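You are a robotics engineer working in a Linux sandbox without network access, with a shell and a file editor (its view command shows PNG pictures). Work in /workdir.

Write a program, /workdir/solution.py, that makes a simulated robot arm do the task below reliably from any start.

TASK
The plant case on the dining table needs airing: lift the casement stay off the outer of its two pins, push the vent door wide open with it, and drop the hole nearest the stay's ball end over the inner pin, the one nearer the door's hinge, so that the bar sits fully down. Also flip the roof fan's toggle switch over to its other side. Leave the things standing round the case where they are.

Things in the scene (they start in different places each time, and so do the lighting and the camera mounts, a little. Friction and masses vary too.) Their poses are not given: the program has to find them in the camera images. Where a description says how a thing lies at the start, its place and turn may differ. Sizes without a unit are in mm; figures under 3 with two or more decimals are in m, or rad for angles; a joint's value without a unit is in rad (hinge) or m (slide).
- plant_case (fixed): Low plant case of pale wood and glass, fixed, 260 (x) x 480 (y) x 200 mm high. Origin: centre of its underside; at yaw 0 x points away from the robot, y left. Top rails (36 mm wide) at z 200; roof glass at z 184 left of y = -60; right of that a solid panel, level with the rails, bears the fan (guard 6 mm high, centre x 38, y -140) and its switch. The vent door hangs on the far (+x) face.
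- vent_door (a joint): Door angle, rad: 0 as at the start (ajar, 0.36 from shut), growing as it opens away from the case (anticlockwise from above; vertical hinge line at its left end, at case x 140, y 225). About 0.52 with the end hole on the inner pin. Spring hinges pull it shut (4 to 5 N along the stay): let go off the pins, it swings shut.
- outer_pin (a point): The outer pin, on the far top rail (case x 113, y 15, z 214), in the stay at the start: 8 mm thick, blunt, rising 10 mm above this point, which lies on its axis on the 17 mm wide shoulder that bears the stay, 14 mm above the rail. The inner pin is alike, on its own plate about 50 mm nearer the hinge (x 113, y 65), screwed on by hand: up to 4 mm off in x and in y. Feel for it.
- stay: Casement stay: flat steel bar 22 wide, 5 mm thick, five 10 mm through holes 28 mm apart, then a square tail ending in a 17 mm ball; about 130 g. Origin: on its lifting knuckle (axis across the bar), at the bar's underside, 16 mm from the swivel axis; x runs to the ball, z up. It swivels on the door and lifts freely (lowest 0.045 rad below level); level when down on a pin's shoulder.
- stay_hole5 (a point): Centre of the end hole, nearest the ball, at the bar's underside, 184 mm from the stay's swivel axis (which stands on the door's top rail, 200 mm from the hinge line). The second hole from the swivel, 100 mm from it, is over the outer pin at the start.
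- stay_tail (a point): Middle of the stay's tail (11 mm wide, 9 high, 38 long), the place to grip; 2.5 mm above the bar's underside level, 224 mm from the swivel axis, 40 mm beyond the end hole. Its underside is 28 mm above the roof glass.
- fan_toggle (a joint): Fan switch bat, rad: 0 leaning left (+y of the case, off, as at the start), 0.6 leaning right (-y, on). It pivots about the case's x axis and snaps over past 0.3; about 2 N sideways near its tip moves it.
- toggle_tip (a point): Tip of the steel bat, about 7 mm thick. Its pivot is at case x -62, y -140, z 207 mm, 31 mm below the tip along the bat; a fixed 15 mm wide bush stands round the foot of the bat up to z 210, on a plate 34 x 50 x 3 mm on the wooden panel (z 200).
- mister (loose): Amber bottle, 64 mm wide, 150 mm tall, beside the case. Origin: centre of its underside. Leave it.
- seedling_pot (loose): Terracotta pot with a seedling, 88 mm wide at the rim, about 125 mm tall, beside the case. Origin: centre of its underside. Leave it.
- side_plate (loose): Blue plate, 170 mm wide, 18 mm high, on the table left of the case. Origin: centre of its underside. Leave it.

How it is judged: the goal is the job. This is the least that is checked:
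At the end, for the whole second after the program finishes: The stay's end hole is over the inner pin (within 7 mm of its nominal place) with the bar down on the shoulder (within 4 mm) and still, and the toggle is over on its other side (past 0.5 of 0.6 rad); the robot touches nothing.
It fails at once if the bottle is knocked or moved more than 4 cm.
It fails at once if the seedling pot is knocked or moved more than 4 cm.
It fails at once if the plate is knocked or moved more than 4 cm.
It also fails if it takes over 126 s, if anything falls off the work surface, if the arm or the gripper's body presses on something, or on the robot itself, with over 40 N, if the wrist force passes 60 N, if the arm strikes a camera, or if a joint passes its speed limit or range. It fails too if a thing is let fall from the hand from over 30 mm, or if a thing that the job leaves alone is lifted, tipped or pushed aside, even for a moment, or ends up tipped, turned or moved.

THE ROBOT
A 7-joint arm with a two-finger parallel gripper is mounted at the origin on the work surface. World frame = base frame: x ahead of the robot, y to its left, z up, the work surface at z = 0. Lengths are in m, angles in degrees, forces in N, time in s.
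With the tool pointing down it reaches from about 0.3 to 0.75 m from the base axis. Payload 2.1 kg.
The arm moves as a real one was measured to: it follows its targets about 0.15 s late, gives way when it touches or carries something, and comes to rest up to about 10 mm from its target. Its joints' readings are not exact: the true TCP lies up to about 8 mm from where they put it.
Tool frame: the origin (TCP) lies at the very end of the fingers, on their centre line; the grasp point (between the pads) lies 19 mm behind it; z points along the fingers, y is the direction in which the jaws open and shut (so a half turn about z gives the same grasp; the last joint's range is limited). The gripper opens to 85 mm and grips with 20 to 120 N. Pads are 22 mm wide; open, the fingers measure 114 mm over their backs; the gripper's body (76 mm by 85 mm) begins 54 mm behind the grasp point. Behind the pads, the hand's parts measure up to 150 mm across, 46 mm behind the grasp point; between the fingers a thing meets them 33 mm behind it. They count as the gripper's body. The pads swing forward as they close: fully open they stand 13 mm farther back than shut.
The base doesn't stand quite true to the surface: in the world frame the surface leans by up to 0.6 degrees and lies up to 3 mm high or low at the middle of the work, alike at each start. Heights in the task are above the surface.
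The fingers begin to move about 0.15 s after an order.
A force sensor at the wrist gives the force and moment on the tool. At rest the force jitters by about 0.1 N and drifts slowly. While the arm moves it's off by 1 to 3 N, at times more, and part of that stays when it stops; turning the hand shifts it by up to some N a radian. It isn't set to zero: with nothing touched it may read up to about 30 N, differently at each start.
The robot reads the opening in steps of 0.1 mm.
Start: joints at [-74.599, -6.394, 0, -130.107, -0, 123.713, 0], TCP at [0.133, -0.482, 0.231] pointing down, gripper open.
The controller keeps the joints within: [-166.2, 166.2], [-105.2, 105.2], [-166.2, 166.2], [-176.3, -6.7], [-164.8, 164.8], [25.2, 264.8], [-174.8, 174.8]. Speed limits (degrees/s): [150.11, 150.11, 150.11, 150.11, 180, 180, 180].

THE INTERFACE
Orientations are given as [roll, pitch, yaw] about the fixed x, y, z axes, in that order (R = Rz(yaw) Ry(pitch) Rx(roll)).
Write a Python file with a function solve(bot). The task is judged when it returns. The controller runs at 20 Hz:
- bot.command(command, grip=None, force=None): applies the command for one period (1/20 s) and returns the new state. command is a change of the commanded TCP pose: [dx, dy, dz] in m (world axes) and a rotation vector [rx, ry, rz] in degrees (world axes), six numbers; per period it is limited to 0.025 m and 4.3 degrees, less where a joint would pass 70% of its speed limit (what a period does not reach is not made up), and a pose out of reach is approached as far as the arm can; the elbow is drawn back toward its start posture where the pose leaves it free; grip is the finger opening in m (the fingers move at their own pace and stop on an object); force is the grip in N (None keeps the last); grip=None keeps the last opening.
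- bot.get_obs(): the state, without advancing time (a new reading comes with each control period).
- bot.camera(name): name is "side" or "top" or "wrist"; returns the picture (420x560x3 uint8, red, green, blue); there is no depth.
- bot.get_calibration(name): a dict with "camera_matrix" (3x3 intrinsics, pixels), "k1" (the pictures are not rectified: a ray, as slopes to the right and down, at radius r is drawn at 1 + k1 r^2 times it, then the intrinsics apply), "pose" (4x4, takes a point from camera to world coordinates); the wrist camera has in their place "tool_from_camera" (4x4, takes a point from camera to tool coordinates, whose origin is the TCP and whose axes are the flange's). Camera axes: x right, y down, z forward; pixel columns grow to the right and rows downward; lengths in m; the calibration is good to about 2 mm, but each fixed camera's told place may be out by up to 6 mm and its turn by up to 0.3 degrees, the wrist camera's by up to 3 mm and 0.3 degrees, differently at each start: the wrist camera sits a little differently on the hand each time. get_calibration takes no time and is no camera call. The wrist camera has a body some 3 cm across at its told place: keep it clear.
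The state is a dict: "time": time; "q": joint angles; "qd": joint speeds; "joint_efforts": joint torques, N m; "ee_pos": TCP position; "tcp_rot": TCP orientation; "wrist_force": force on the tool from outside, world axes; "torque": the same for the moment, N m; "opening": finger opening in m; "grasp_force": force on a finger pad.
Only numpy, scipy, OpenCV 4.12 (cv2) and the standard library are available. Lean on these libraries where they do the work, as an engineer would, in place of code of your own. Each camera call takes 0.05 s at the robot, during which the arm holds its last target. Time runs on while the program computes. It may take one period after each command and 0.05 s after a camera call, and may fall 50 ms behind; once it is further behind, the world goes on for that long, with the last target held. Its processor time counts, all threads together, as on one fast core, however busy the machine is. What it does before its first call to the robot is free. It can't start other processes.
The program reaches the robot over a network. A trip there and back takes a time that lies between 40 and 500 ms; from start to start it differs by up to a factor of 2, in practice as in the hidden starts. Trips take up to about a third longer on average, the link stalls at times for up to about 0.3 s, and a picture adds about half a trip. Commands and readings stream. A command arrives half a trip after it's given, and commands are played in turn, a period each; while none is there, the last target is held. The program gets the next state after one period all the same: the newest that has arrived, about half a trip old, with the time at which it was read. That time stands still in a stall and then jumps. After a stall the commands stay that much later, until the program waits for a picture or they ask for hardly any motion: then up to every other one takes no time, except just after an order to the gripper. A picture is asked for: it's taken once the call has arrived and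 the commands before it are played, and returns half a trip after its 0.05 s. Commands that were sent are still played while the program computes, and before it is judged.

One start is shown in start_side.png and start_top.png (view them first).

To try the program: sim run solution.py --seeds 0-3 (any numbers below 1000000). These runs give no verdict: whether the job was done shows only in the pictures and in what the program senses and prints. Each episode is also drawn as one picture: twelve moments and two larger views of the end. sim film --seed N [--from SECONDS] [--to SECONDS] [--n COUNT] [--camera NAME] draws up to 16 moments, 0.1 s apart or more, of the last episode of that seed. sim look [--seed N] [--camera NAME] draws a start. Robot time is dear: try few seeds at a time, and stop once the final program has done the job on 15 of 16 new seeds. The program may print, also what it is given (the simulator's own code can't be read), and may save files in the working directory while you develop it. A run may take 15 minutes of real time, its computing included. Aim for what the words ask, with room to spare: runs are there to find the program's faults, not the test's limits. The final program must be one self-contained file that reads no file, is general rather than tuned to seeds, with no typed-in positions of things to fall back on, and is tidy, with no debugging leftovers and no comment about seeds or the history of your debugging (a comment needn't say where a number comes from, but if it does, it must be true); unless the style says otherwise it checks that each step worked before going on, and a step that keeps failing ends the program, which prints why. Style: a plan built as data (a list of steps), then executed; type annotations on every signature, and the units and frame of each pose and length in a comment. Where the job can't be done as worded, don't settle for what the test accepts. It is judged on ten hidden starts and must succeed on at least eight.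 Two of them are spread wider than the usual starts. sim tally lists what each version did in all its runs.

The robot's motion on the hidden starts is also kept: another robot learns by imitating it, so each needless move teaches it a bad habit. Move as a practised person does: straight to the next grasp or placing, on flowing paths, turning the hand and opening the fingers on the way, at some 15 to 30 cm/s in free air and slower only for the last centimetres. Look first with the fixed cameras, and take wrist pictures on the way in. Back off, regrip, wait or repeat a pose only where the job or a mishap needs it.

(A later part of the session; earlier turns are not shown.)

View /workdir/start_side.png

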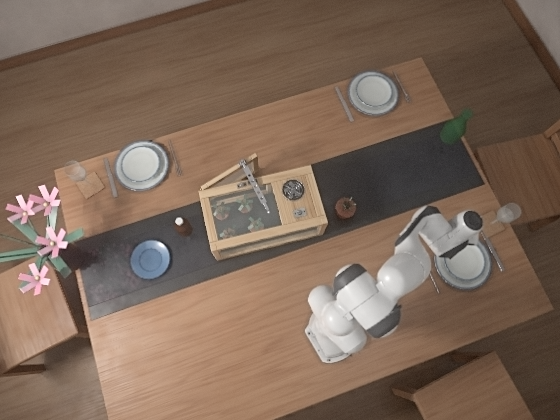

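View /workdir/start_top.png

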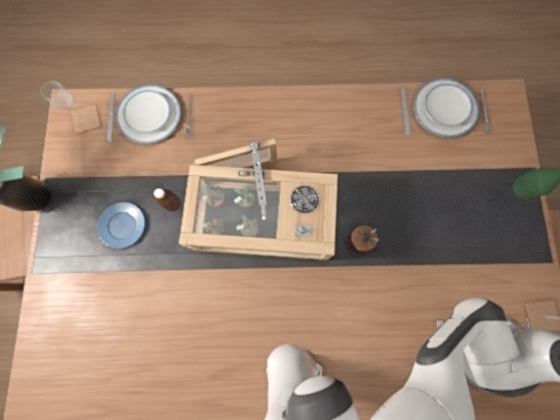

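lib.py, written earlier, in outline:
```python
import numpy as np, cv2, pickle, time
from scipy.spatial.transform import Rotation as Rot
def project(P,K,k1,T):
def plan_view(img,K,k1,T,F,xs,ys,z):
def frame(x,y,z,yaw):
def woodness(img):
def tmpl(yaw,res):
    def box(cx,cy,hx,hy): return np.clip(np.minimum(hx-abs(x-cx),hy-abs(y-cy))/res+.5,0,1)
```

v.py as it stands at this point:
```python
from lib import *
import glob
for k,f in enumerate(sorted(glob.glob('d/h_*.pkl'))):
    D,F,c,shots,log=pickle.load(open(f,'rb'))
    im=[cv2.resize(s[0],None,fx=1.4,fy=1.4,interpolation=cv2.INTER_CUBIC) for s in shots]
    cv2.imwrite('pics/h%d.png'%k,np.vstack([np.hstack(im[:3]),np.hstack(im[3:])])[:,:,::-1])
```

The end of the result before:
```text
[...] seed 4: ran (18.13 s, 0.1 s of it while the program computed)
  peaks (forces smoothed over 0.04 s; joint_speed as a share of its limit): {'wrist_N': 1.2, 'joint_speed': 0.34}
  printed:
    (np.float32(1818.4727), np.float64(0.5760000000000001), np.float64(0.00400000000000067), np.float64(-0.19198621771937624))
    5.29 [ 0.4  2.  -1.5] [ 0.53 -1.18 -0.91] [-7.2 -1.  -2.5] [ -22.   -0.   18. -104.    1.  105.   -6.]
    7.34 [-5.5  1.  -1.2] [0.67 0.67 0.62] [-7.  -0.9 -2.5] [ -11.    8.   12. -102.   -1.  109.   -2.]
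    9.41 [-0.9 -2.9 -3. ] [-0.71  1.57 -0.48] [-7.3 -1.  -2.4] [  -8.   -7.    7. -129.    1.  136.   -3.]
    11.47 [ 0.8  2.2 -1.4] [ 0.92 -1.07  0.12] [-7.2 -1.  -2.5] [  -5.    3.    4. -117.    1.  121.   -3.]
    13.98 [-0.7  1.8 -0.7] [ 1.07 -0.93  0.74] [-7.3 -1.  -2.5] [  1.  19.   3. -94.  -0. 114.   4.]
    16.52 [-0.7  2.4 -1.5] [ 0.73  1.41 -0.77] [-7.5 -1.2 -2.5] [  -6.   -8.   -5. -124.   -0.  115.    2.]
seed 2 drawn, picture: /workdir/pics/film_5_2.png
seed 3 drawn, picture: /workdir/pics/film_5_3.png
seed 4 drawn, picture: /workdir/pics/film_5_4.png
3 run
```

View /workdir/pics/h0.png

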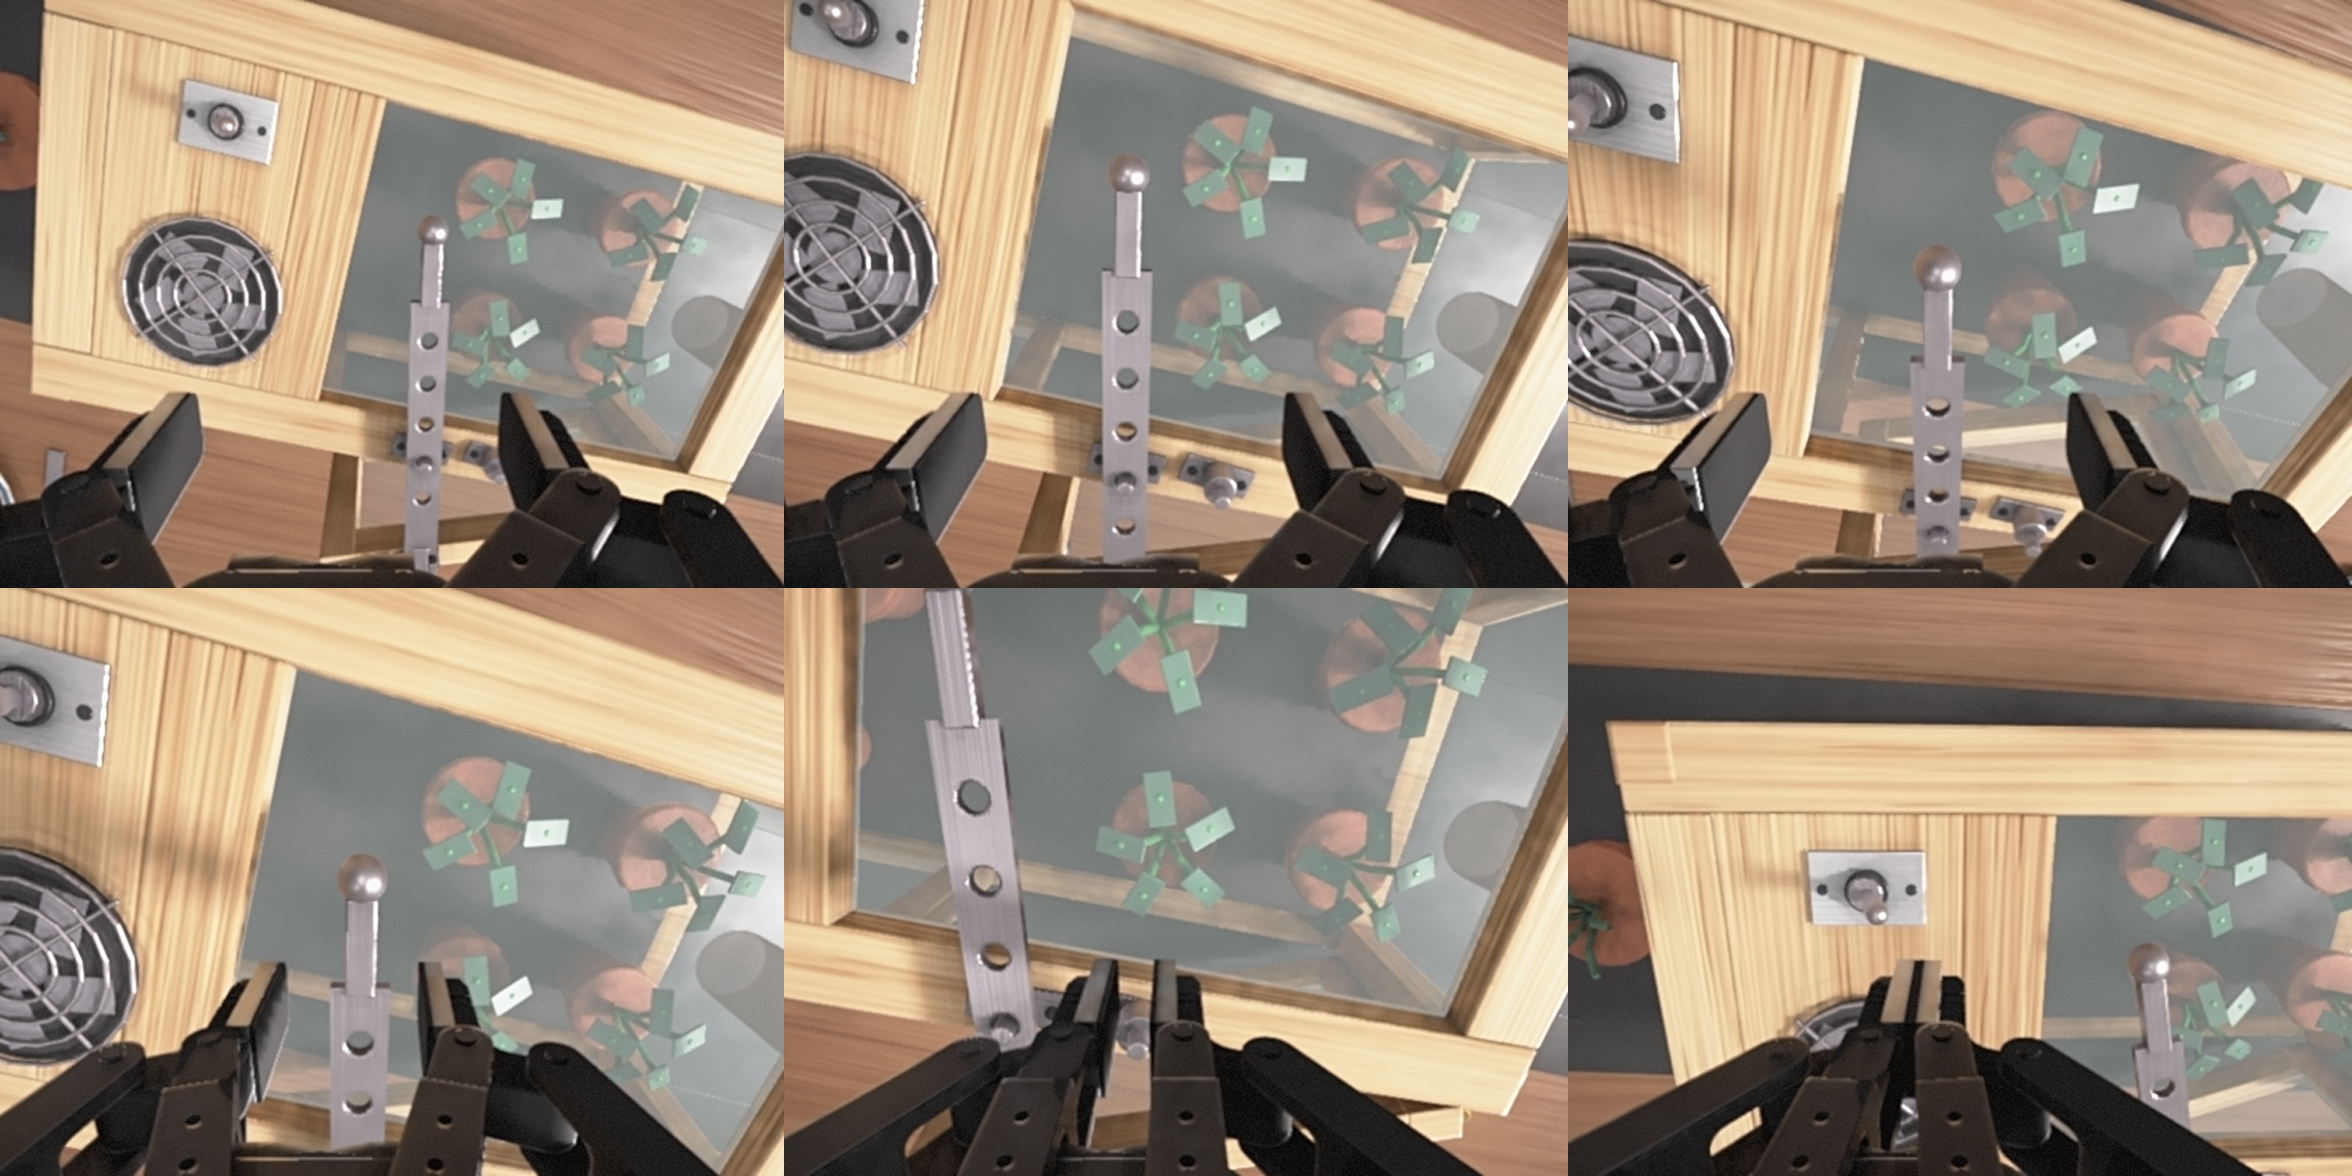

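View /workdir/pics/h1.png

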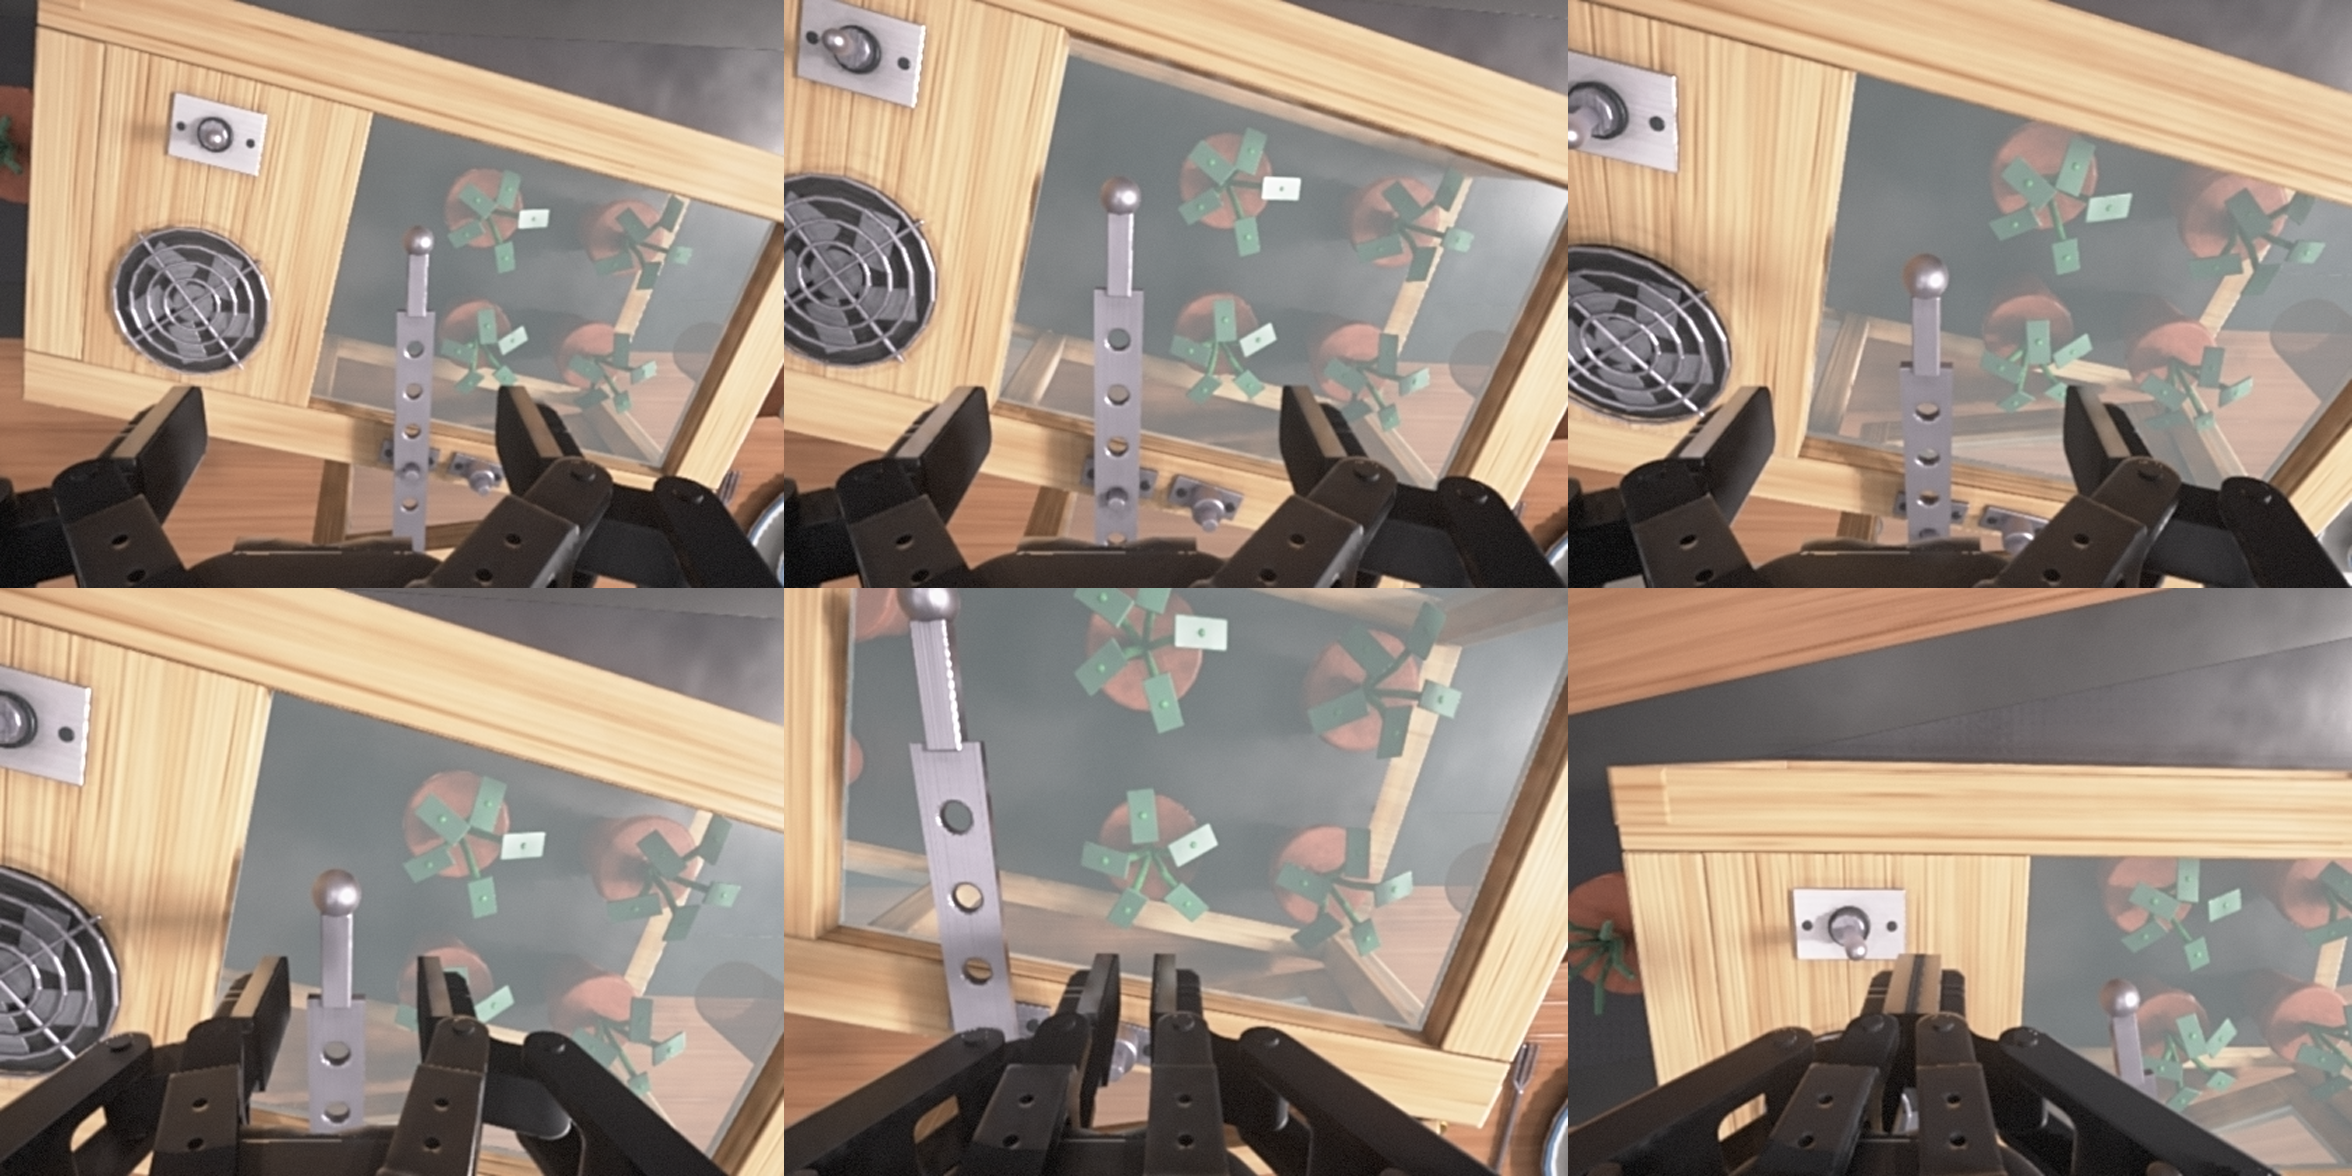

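```bash
cd /workdir; cat > kin.py <<'E'
from lib import *
DH=[(0,.333,0),(0,0,-90),(0,.316,90),(.0825,0,90),(-.0825,.384,-90),(0,0,90),(.088,0,90)]
def fk(q,L=.107+.16):
    T=np.eye(4);Z=[];O=[]
    for (a,d,al),t in zip(DH,q):
        al=np.radians(al);ca,sa,c,s=np.cos(al),np.sin(al),np.cos(t),np.sin(t)
        T=T@np.array([[c,-s,0,a],[s*ca,c*ca,-sa,-d*sa],[s*sa,c*sa,ca,d*ca],[0,0,0,1]]);Z.append(T[:3,2]);O.append(T[:3,3])
    p=T[:3,3]+L*T[:3,2];Z=np.array(Z);O=np.array(O)
    return p,T[:3,:3],np.vstack([np.cross(Z,p-O).T,Z.T])
def plot(series,name,W=1600,H=200):
    out=[]
    cols=[(0,0,255),(0,160,0),(255,0,0),(0,160,160),(160,0,160),(160,160,0),(0,0,0)]
    t0=min(s[1].min() for s in series);t1=max(s[1].max() for s in series)
    for lab,t,Y in series:
        im=np.full((H,W,3),255,np.uint8);Y=np.array(Y).reshape(len(t),-1);lo,hi=Y.min(),Y.max()+1e-9
        fy=lambda y:(H-8-(y-lo)/(hi-lo)*(H-16));fx=lambda t:(t-t0)/(t1-t0)*(W-1)
        for k in range(int(t0),int(t1)+1):cv2.line(im,(int(fx(k)),0),(int(fx(k)),H),(225,225,225));cv2.putText(im,str(k),(int(fx(k)),H-3),0,.35,(0,0,0))
        cv2.line(im,(0,int(fy(0))),(W,int(fy(0))),(150,150,150));cv2.line(im,(0,0),(W,0),(0,0,0))
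        for k in range(Y.shape[1]):cv2.polylines(im,[np.c_[fx(t),fy(Y[:,k])].astype(np.int32)],False,cols[k],1,cv2.LINE_AA)
        cv2.putText(im,'%s [%.2f %.2f]'%(lab,lo,hi),(5,15),0,.5,(0,0,0));out.append(im)
    cv2.imwrite(name,np.vstack(out))
E
cat > v.py <<'E'
from kin import *
import glob
np.set_printoptions(precision=3,suppress=True,linewidth=200)
for k,f in enumerate(sorted(glob.glob('d/h_*.pkl'))):
    D,F,c,shots,log=pickle.load(open(f,'rb'))
    o=log[50][2];p,R,J=fk(np.radians(o['q']),0);print(R.T@(o['ee_pos']-p),(Rot.from_matrix(R).inv()*Rot.from_euler('xyz',o['tcp_rot'],degrees=True)).as_rotvec())
    t=np.array([l[2]['time'] for l in log]);print(np.diff(t)[:110])
    if k==0:
        i=np.arange(len(t))*.05
        P=np.array([l[0] for l in log]);E=np.array([l[2]['ee_pos'] for l in log])
        plot([('cmd v, v',i[1:],np.c_[np.diff(P,axis=0),np.diff(E,axis=0)]*20),('qd',i,[l[2]['qd'] for l in log]),('err',i[7:],1e3*(E[7:]-P[:-7])),('F',i,[l[2]['wrist_force']-log[0][2]['wrist_force'] for l in log]),('lag',i,t-i),('open',i,[l[2]['opening'] for l in log])],'pics/a.png')
E
python3 v.py
```

View /workdir/pics/a.png

View /workdir/pics/film_5_3.png

```text
[ 0.   -0.    0.28] [ 0.  0. -0.]
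[0.05  0.05  0.042 0.042 0.067 0.05  0.05  0.05  0.033 0.067 0.042 0.058 0.042 0.05  0.05  0.042 0.042 0.05  0.067 0.042 0.058 0.058 0.042 0.058 0.042 0.042 0.05  0.05  0.042 0.075 0.05  0.05  0.042
 0.05  0.058 0.042 0.058 0.05  0.05  0.05  0.05  0.042 0.058 0.033 0.05  0.058 0.05  0.05  0.042 0.058 0.017 0.05  0.075 0.067 0.05  0.05  0.033 0.033 0.083 0.033 0.058 0.05  0.05  0.058 0.05  0.05
 0.033 0.05  0.05  0.067 0.025 0.05  0.058 0.475 0.042 0.075 0.05  0.033 0.058 0.075 0.05  0.05  0.05  0.05  0.033 0.058 0.058 0.05  0.042 0.05  0.042 0.058 0.058 0.05  0.042 0.042 0.05  0.058 0.05
 0.05  0.042 0.05  0.058 0.058 0.475 0.05  0.05  0.05  0.05  0.025]
[ 0.   -0.    0.28] [ 0.  0. -0.]
[0.05  0.042 0.05  0.058 0.05  0.    0.05  0.083 0.05  0.058 0.042 0.058 0.05  0.025 0.05  0.083 0.05  0.042 0.058 0.033 0.05  0.067 0.017 0.042 0.083 0.05  0.05  0.058 0.05  0.025 0.05  0.067 0.033
 0.033 0.042 0.092 0.05  0.05  0.058 0.042 0.033 0.075 0.025 0.042 0.083 0.042 0.058 0.05  0.05  0.05  0.05  0.05  0.05  0.05  0.042 0.05  0.058 0.042 0.058 0.05  0.017 0.    0.    0.    0.183 0.05
 0.1   0.05  0.025 0.075 0.05  0.05  0.025 0.717 0.05  0.058 0.05  0.042 0.05  0.05  0.042 0.067 0.05  0.042 0.05  0.058 0.05  0.05  0.05  0.033 0.05  0.017 0.05  0.067 0.083 0.05  0.025 0.05  0.075
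 0.033 0.058 0.05  0.042 0.067 0.542 0.058 0.05  0.05  0.05  0.05 ]
[ 0.   -0.    0.28] [ 0.  0. -0.]
[0.025 0.05  0.1   0.05  0.058 0.05  0.05  0.033 0.033 0.05  0.067 0.05  0.05  0.058 0.033 0.033 0.083 0.05  0.042 0.067 0.05  0.042 0.058 0.05  0.05  0.05  0.05  0.05  0.05  0.05  0.05  0.05  0.05
 0.025 0.05  0.075 0.017 0.05  0.058 0.05  0.058 0.067 0.05  0.05  0.033 0.05  0.058 0.05  0.058 0.05  0.05  0.05  0.05  0.042 0.058 0.05  0.025 0.05  0.033 0.025 0.05  0.108 0.05  0.042 0.05  0.067
 0.05  0.05  0.05  0.05  0.033 0.05  0.05  0.65  0.05  0.05  0.042 0.025 0.05  0.05  0.092 0.042 0.05  0.058 0.05  0.05  0.033 0.05  0.058 0.05  0.042 0.05  0.05  0.067 0.05  0.042 0.058 0.05  0.042
 0.05  0.017 0.042 0.092 0.042 0.675 0.05  0.05  0.05  0.05  0.05 ]
```

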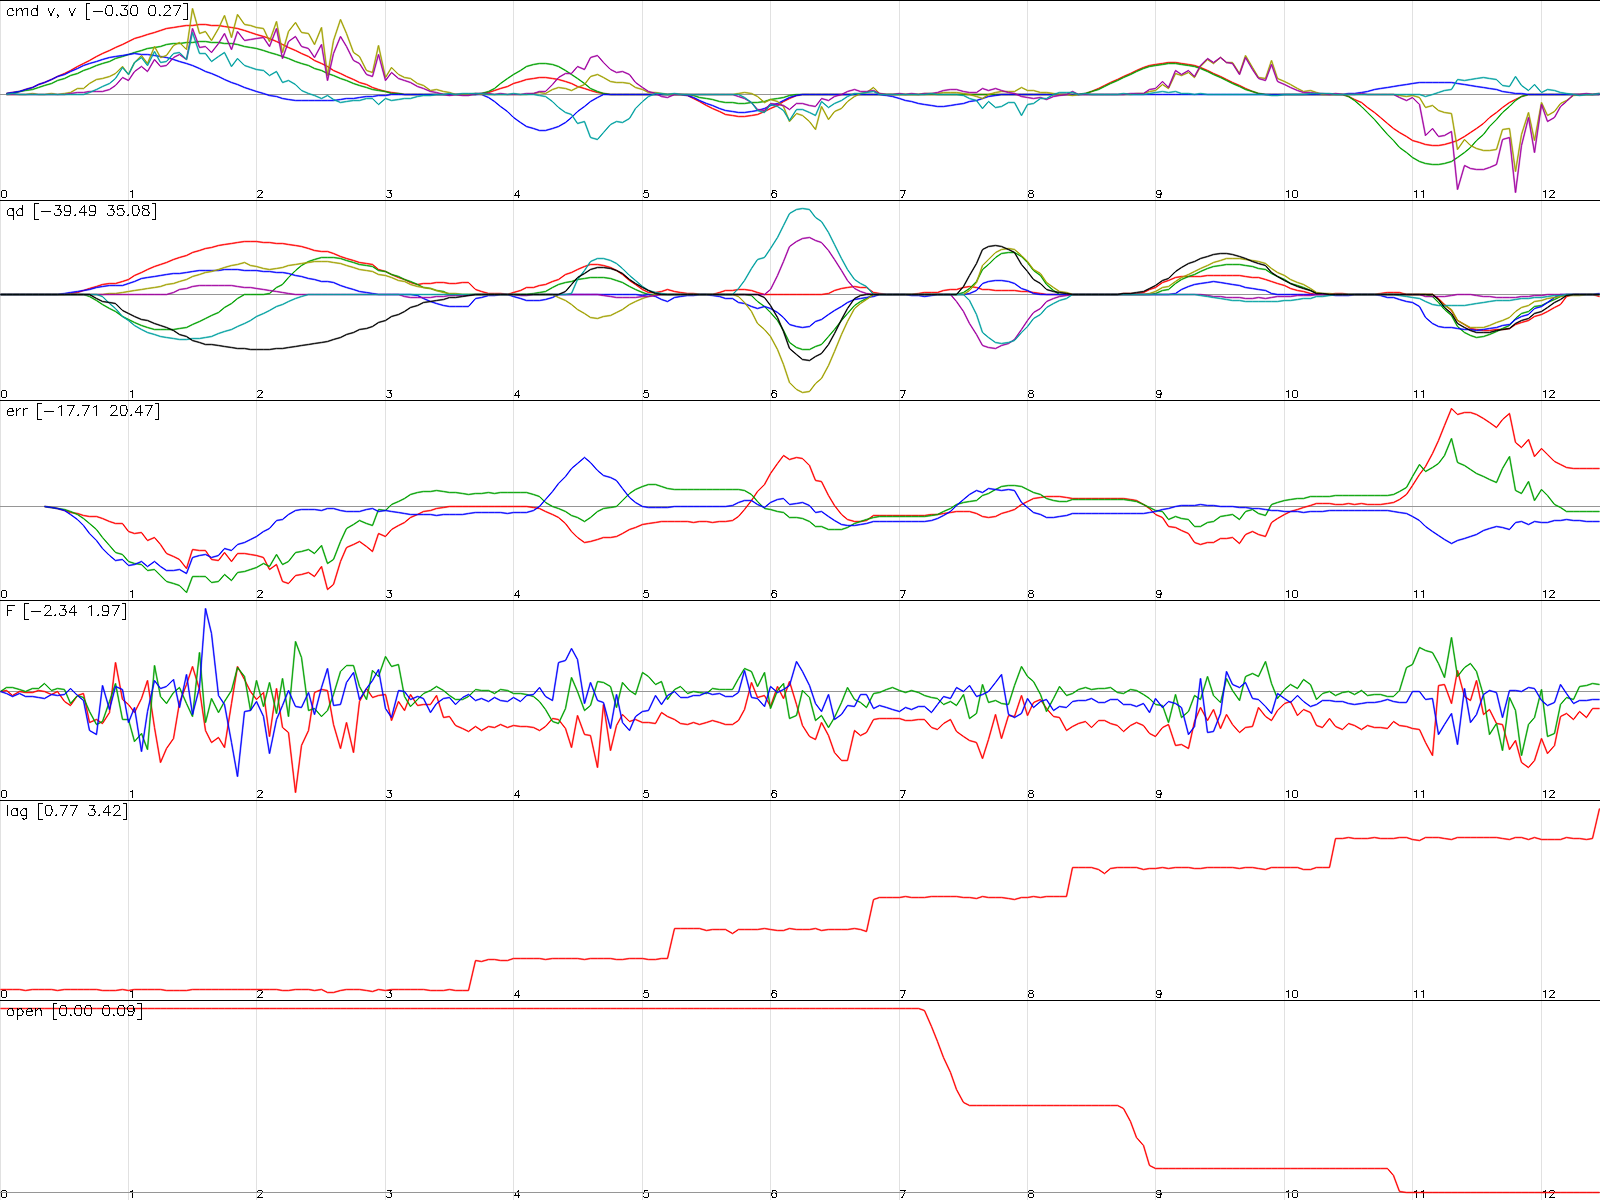

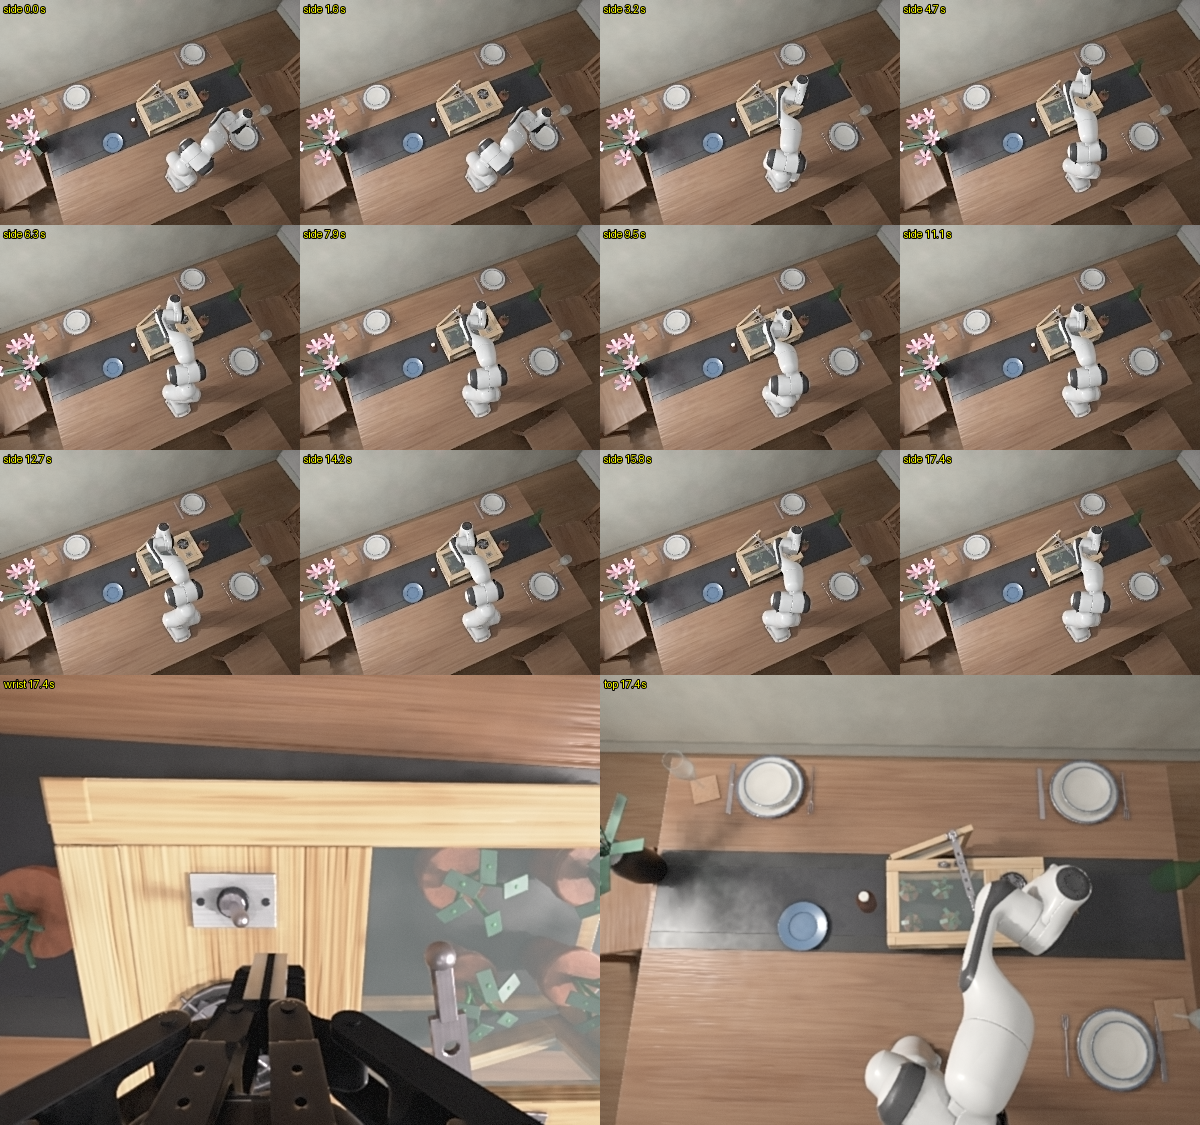

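```bash
cd /workdir; cat > v.py <<'E'
from kin import *
import glob
rows=[]
for k,f in enumerate(sorted(glob.glob('d/h_*.pkl'))):
    D,F,c,shots,log=pickle.load(open(f,'rb'))
    im=shots[1][0]
    z=lambda a:cv2.resize(a,None,fx=6,fy=6,interpolation=cv2.INTER_CUBIC)
    w=im.astype(float);w=(w[...,0]-w[...,2])/(w[...,0]+w[...,2]+10);w=np.repeat(np.clip(w*600+80,0,255).astype(np.uint8)[...,None],3,2)
    rows.append(np.hstack([z(im[295:385,205:355]),z(w[295:385,205:355]),z(shots[5][0][170:260,160:260])]))
cv2.imwrite('pics/a.png',np.vstack(rows)[:,:,::-1])
E
python3 v.py
```

View /workdir/pics/a.png

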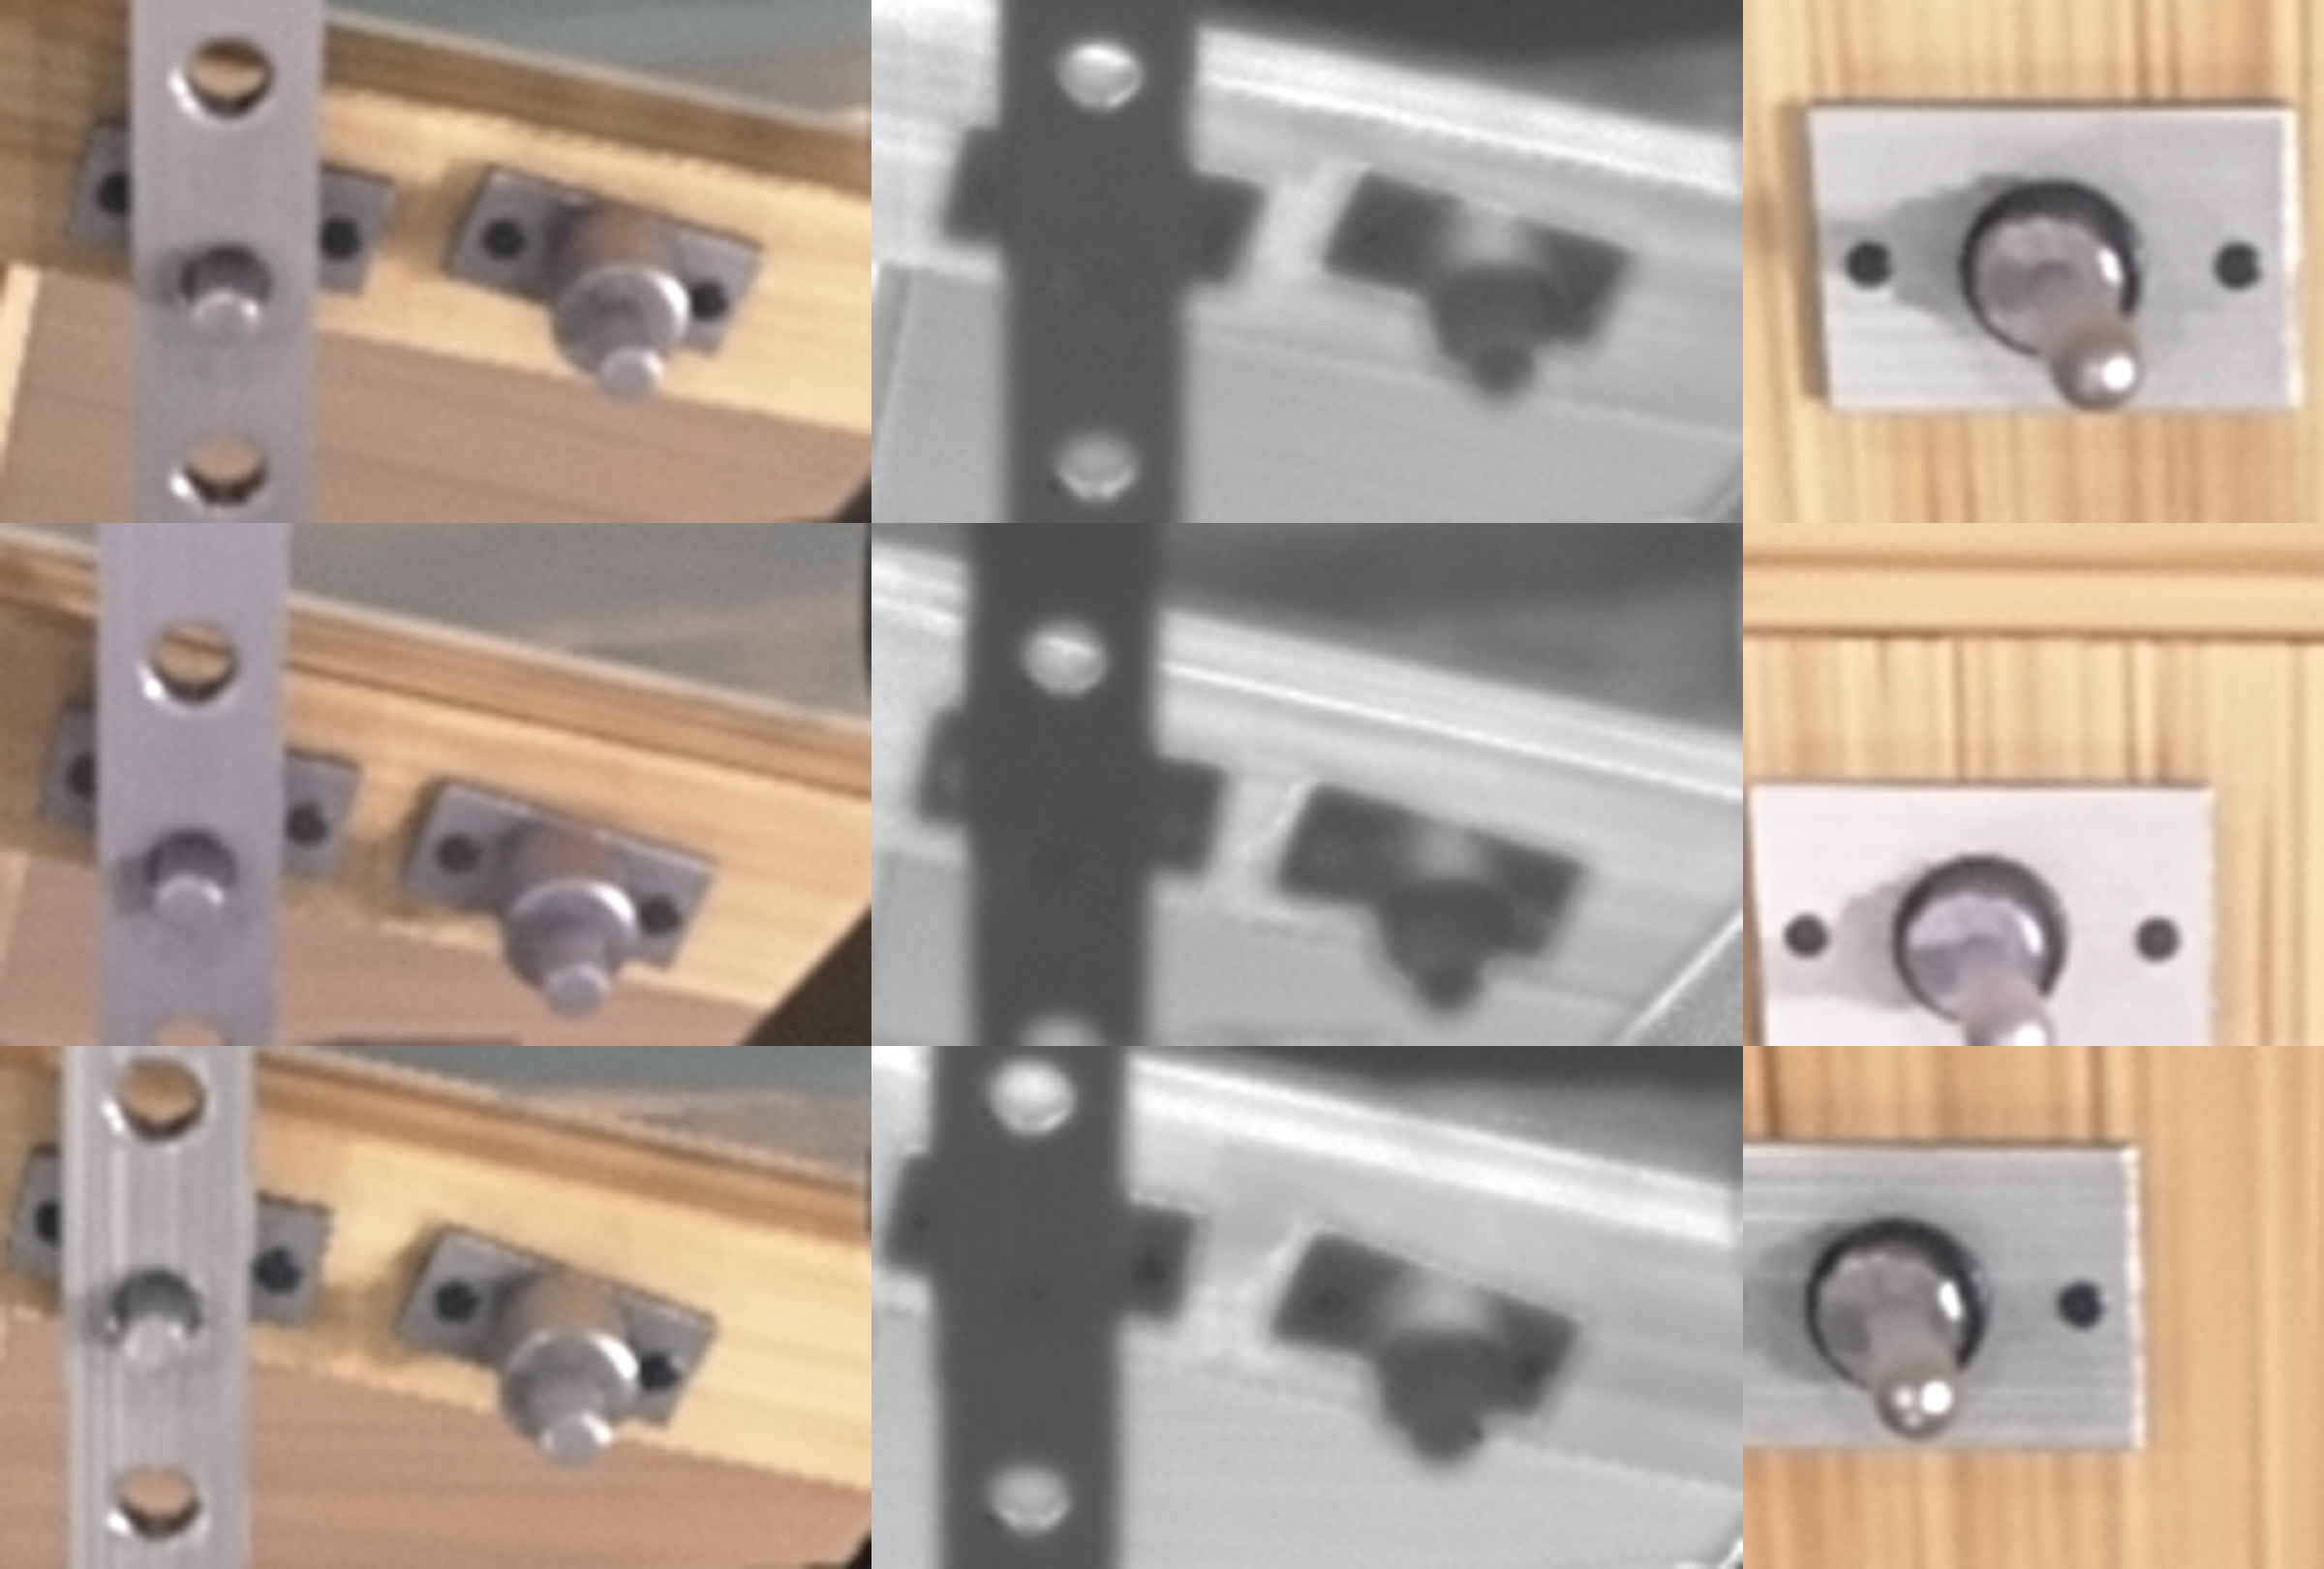

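```bash
cd /workdir; cat > fit.py <<'E'
from kin import *
import glob
from scipy.optimize import least_squares
np.set_printoptions(precision=3,suppress=True,linewidth=200)
Q0=np.radians([-74.599,-6.394,0,-130.107,0,123.713,0]);L=.28
runs=[]
for f in sorted(glob.glob('d/h_*.pkl')):
    D,F,c,shots,log=pickle.load(open(f,'rb'));runs.append(log)
def ik(log,g,Lj=L):
    q=Q0.copy();out=[]
    for p,rv,o in log:
        R=Rot.from_rotvec(rv).as_matrix()
        for it in range(3):
            pp,RR,J=fk(q,L);Ji=np.linalg.pinv(J)
            q=q+Ji@np.r_[p-pp,Rot.from_matrix(R@RR.T).as_rotvec()]+(g*(np.eye(7)-Ji@J)@(Q0-q) if it==0 else 0)
        out.append(q)
    return np.array(out)
if __name__=='__main__':
  for g in (0.02,0.05,.1,.2,.5):
    qc=ik(runs[0],g);q=np.radians([l[2]['q'] for l in runs[0]]);print(g)
    for i in (73,103,133,163,203,243):print(np.degrees(qc[i]-q[i+1]))
  for log in runs[:1]:
    i=np.arange(len(log))*.05;qc=ik(log,.1);q=np.radians([l[2]['q'] for l in log]);qd=np.array([l[2]['qd'] for l in log])
    plot([('j%d'%(j+1),i[8:],np.c_[np.degrees(qc[:-8,j]-q[8:,j]),qd[8:,j]/20]) for j in range(7)]+[('eff',i,[l[2]['joint_efforts'][[0,4,6]] for l in log])],'pics/a.png',H=160)
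E
python3 fit.py
```

View /workdir/pics/a.png

```text
0.02
[-11.926   0.544  11.61    1.257   0.024  -1.197  -1.184]
[-16.927  -0.343  16.924  -0.479  -0.549   1.418   0.853]
[-18.452  -1.951  17.887  -1.103   7.816   0.948  -5.873]
[-22.154   0.108  21.99    1.309   0.794  -2.06   -0.001]
[-24.982   1.713  26.008   1.573  -4.229  -1.987   3.676]
[-27.574  -1.432  26.648  -0.722   2.474  -0.79   -3.006]
0.05
[-12.585   0.521  12.241   1.257   0.082  -1.198  -1.228]
[-17.57   -0.354  17.559  -0.479  -0.525   1.418   0.835]
[-17.36   -1.86   16.845  -1.126   7.447   1.036  -5.606]
[-21.981   0.115  21.821   1.309   0.775  -2.059   0.014]
[-25.653   1.756  26.704   1.574  -4.324  -1.992   3.742]
[-27.644  -1.435  26.716  -0.722   2.484  -0.79   -3.013]
0.1
[-13.008   0.506  12.647   1.257   0.119  -1.2    -1.257]
[-17.769  -0.357  17.756  -0.479  -0.518   1.418   0.83 ]
[-16.174  -1.768  15.713  -1.151   7.05    1.13   -5.319]
[-22.577   0.09   22.403   1.309   0.842  -2.062  -0.036]
[-26.014   1.78   27.079   1.574  -4.375  -1.994   3.778]
[-27.385  -1.424  26.466  -0.723   2.449  -0.789  -2.986]
0.2
[-13.152   0.5    12.784   1.257   0.132  -1.2    -1.266]
[-17.825  -0.358  17.811  -0.479  -0.516   1.418   0.828]
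[-15.48   -1.718  15.05   -1.165   6.819   1.183  -5.151]
[-23.138   0.066  22.951   1.31    0.905  -2.064  -0.084]
[-26.087   1.784  27.155   1.575  -4.385  -1.995   3.786]
[-27.21   -1.416  26.298  -0.723   2.425  -0.788  -2.968]
0.5
[-13.164   0.5    12.796   1.257   0.133  -1.2    -1.267]
[-17.835  -0.358  17.821  -0.479  -0.515   1.418   0.828]
[-15.353  -1.709  14.929  -1.167   6.777   1.193  -5.121]
[-23.261   0.061  23.071   1.31    0.919  -2.064  -0.094]
[-26.085   1.784  27.153   1.575  -4.385  -1.995   3.786]
[-27.178  -1.415  26.266  -0.723   2.421  -0.788  -2.965]
```

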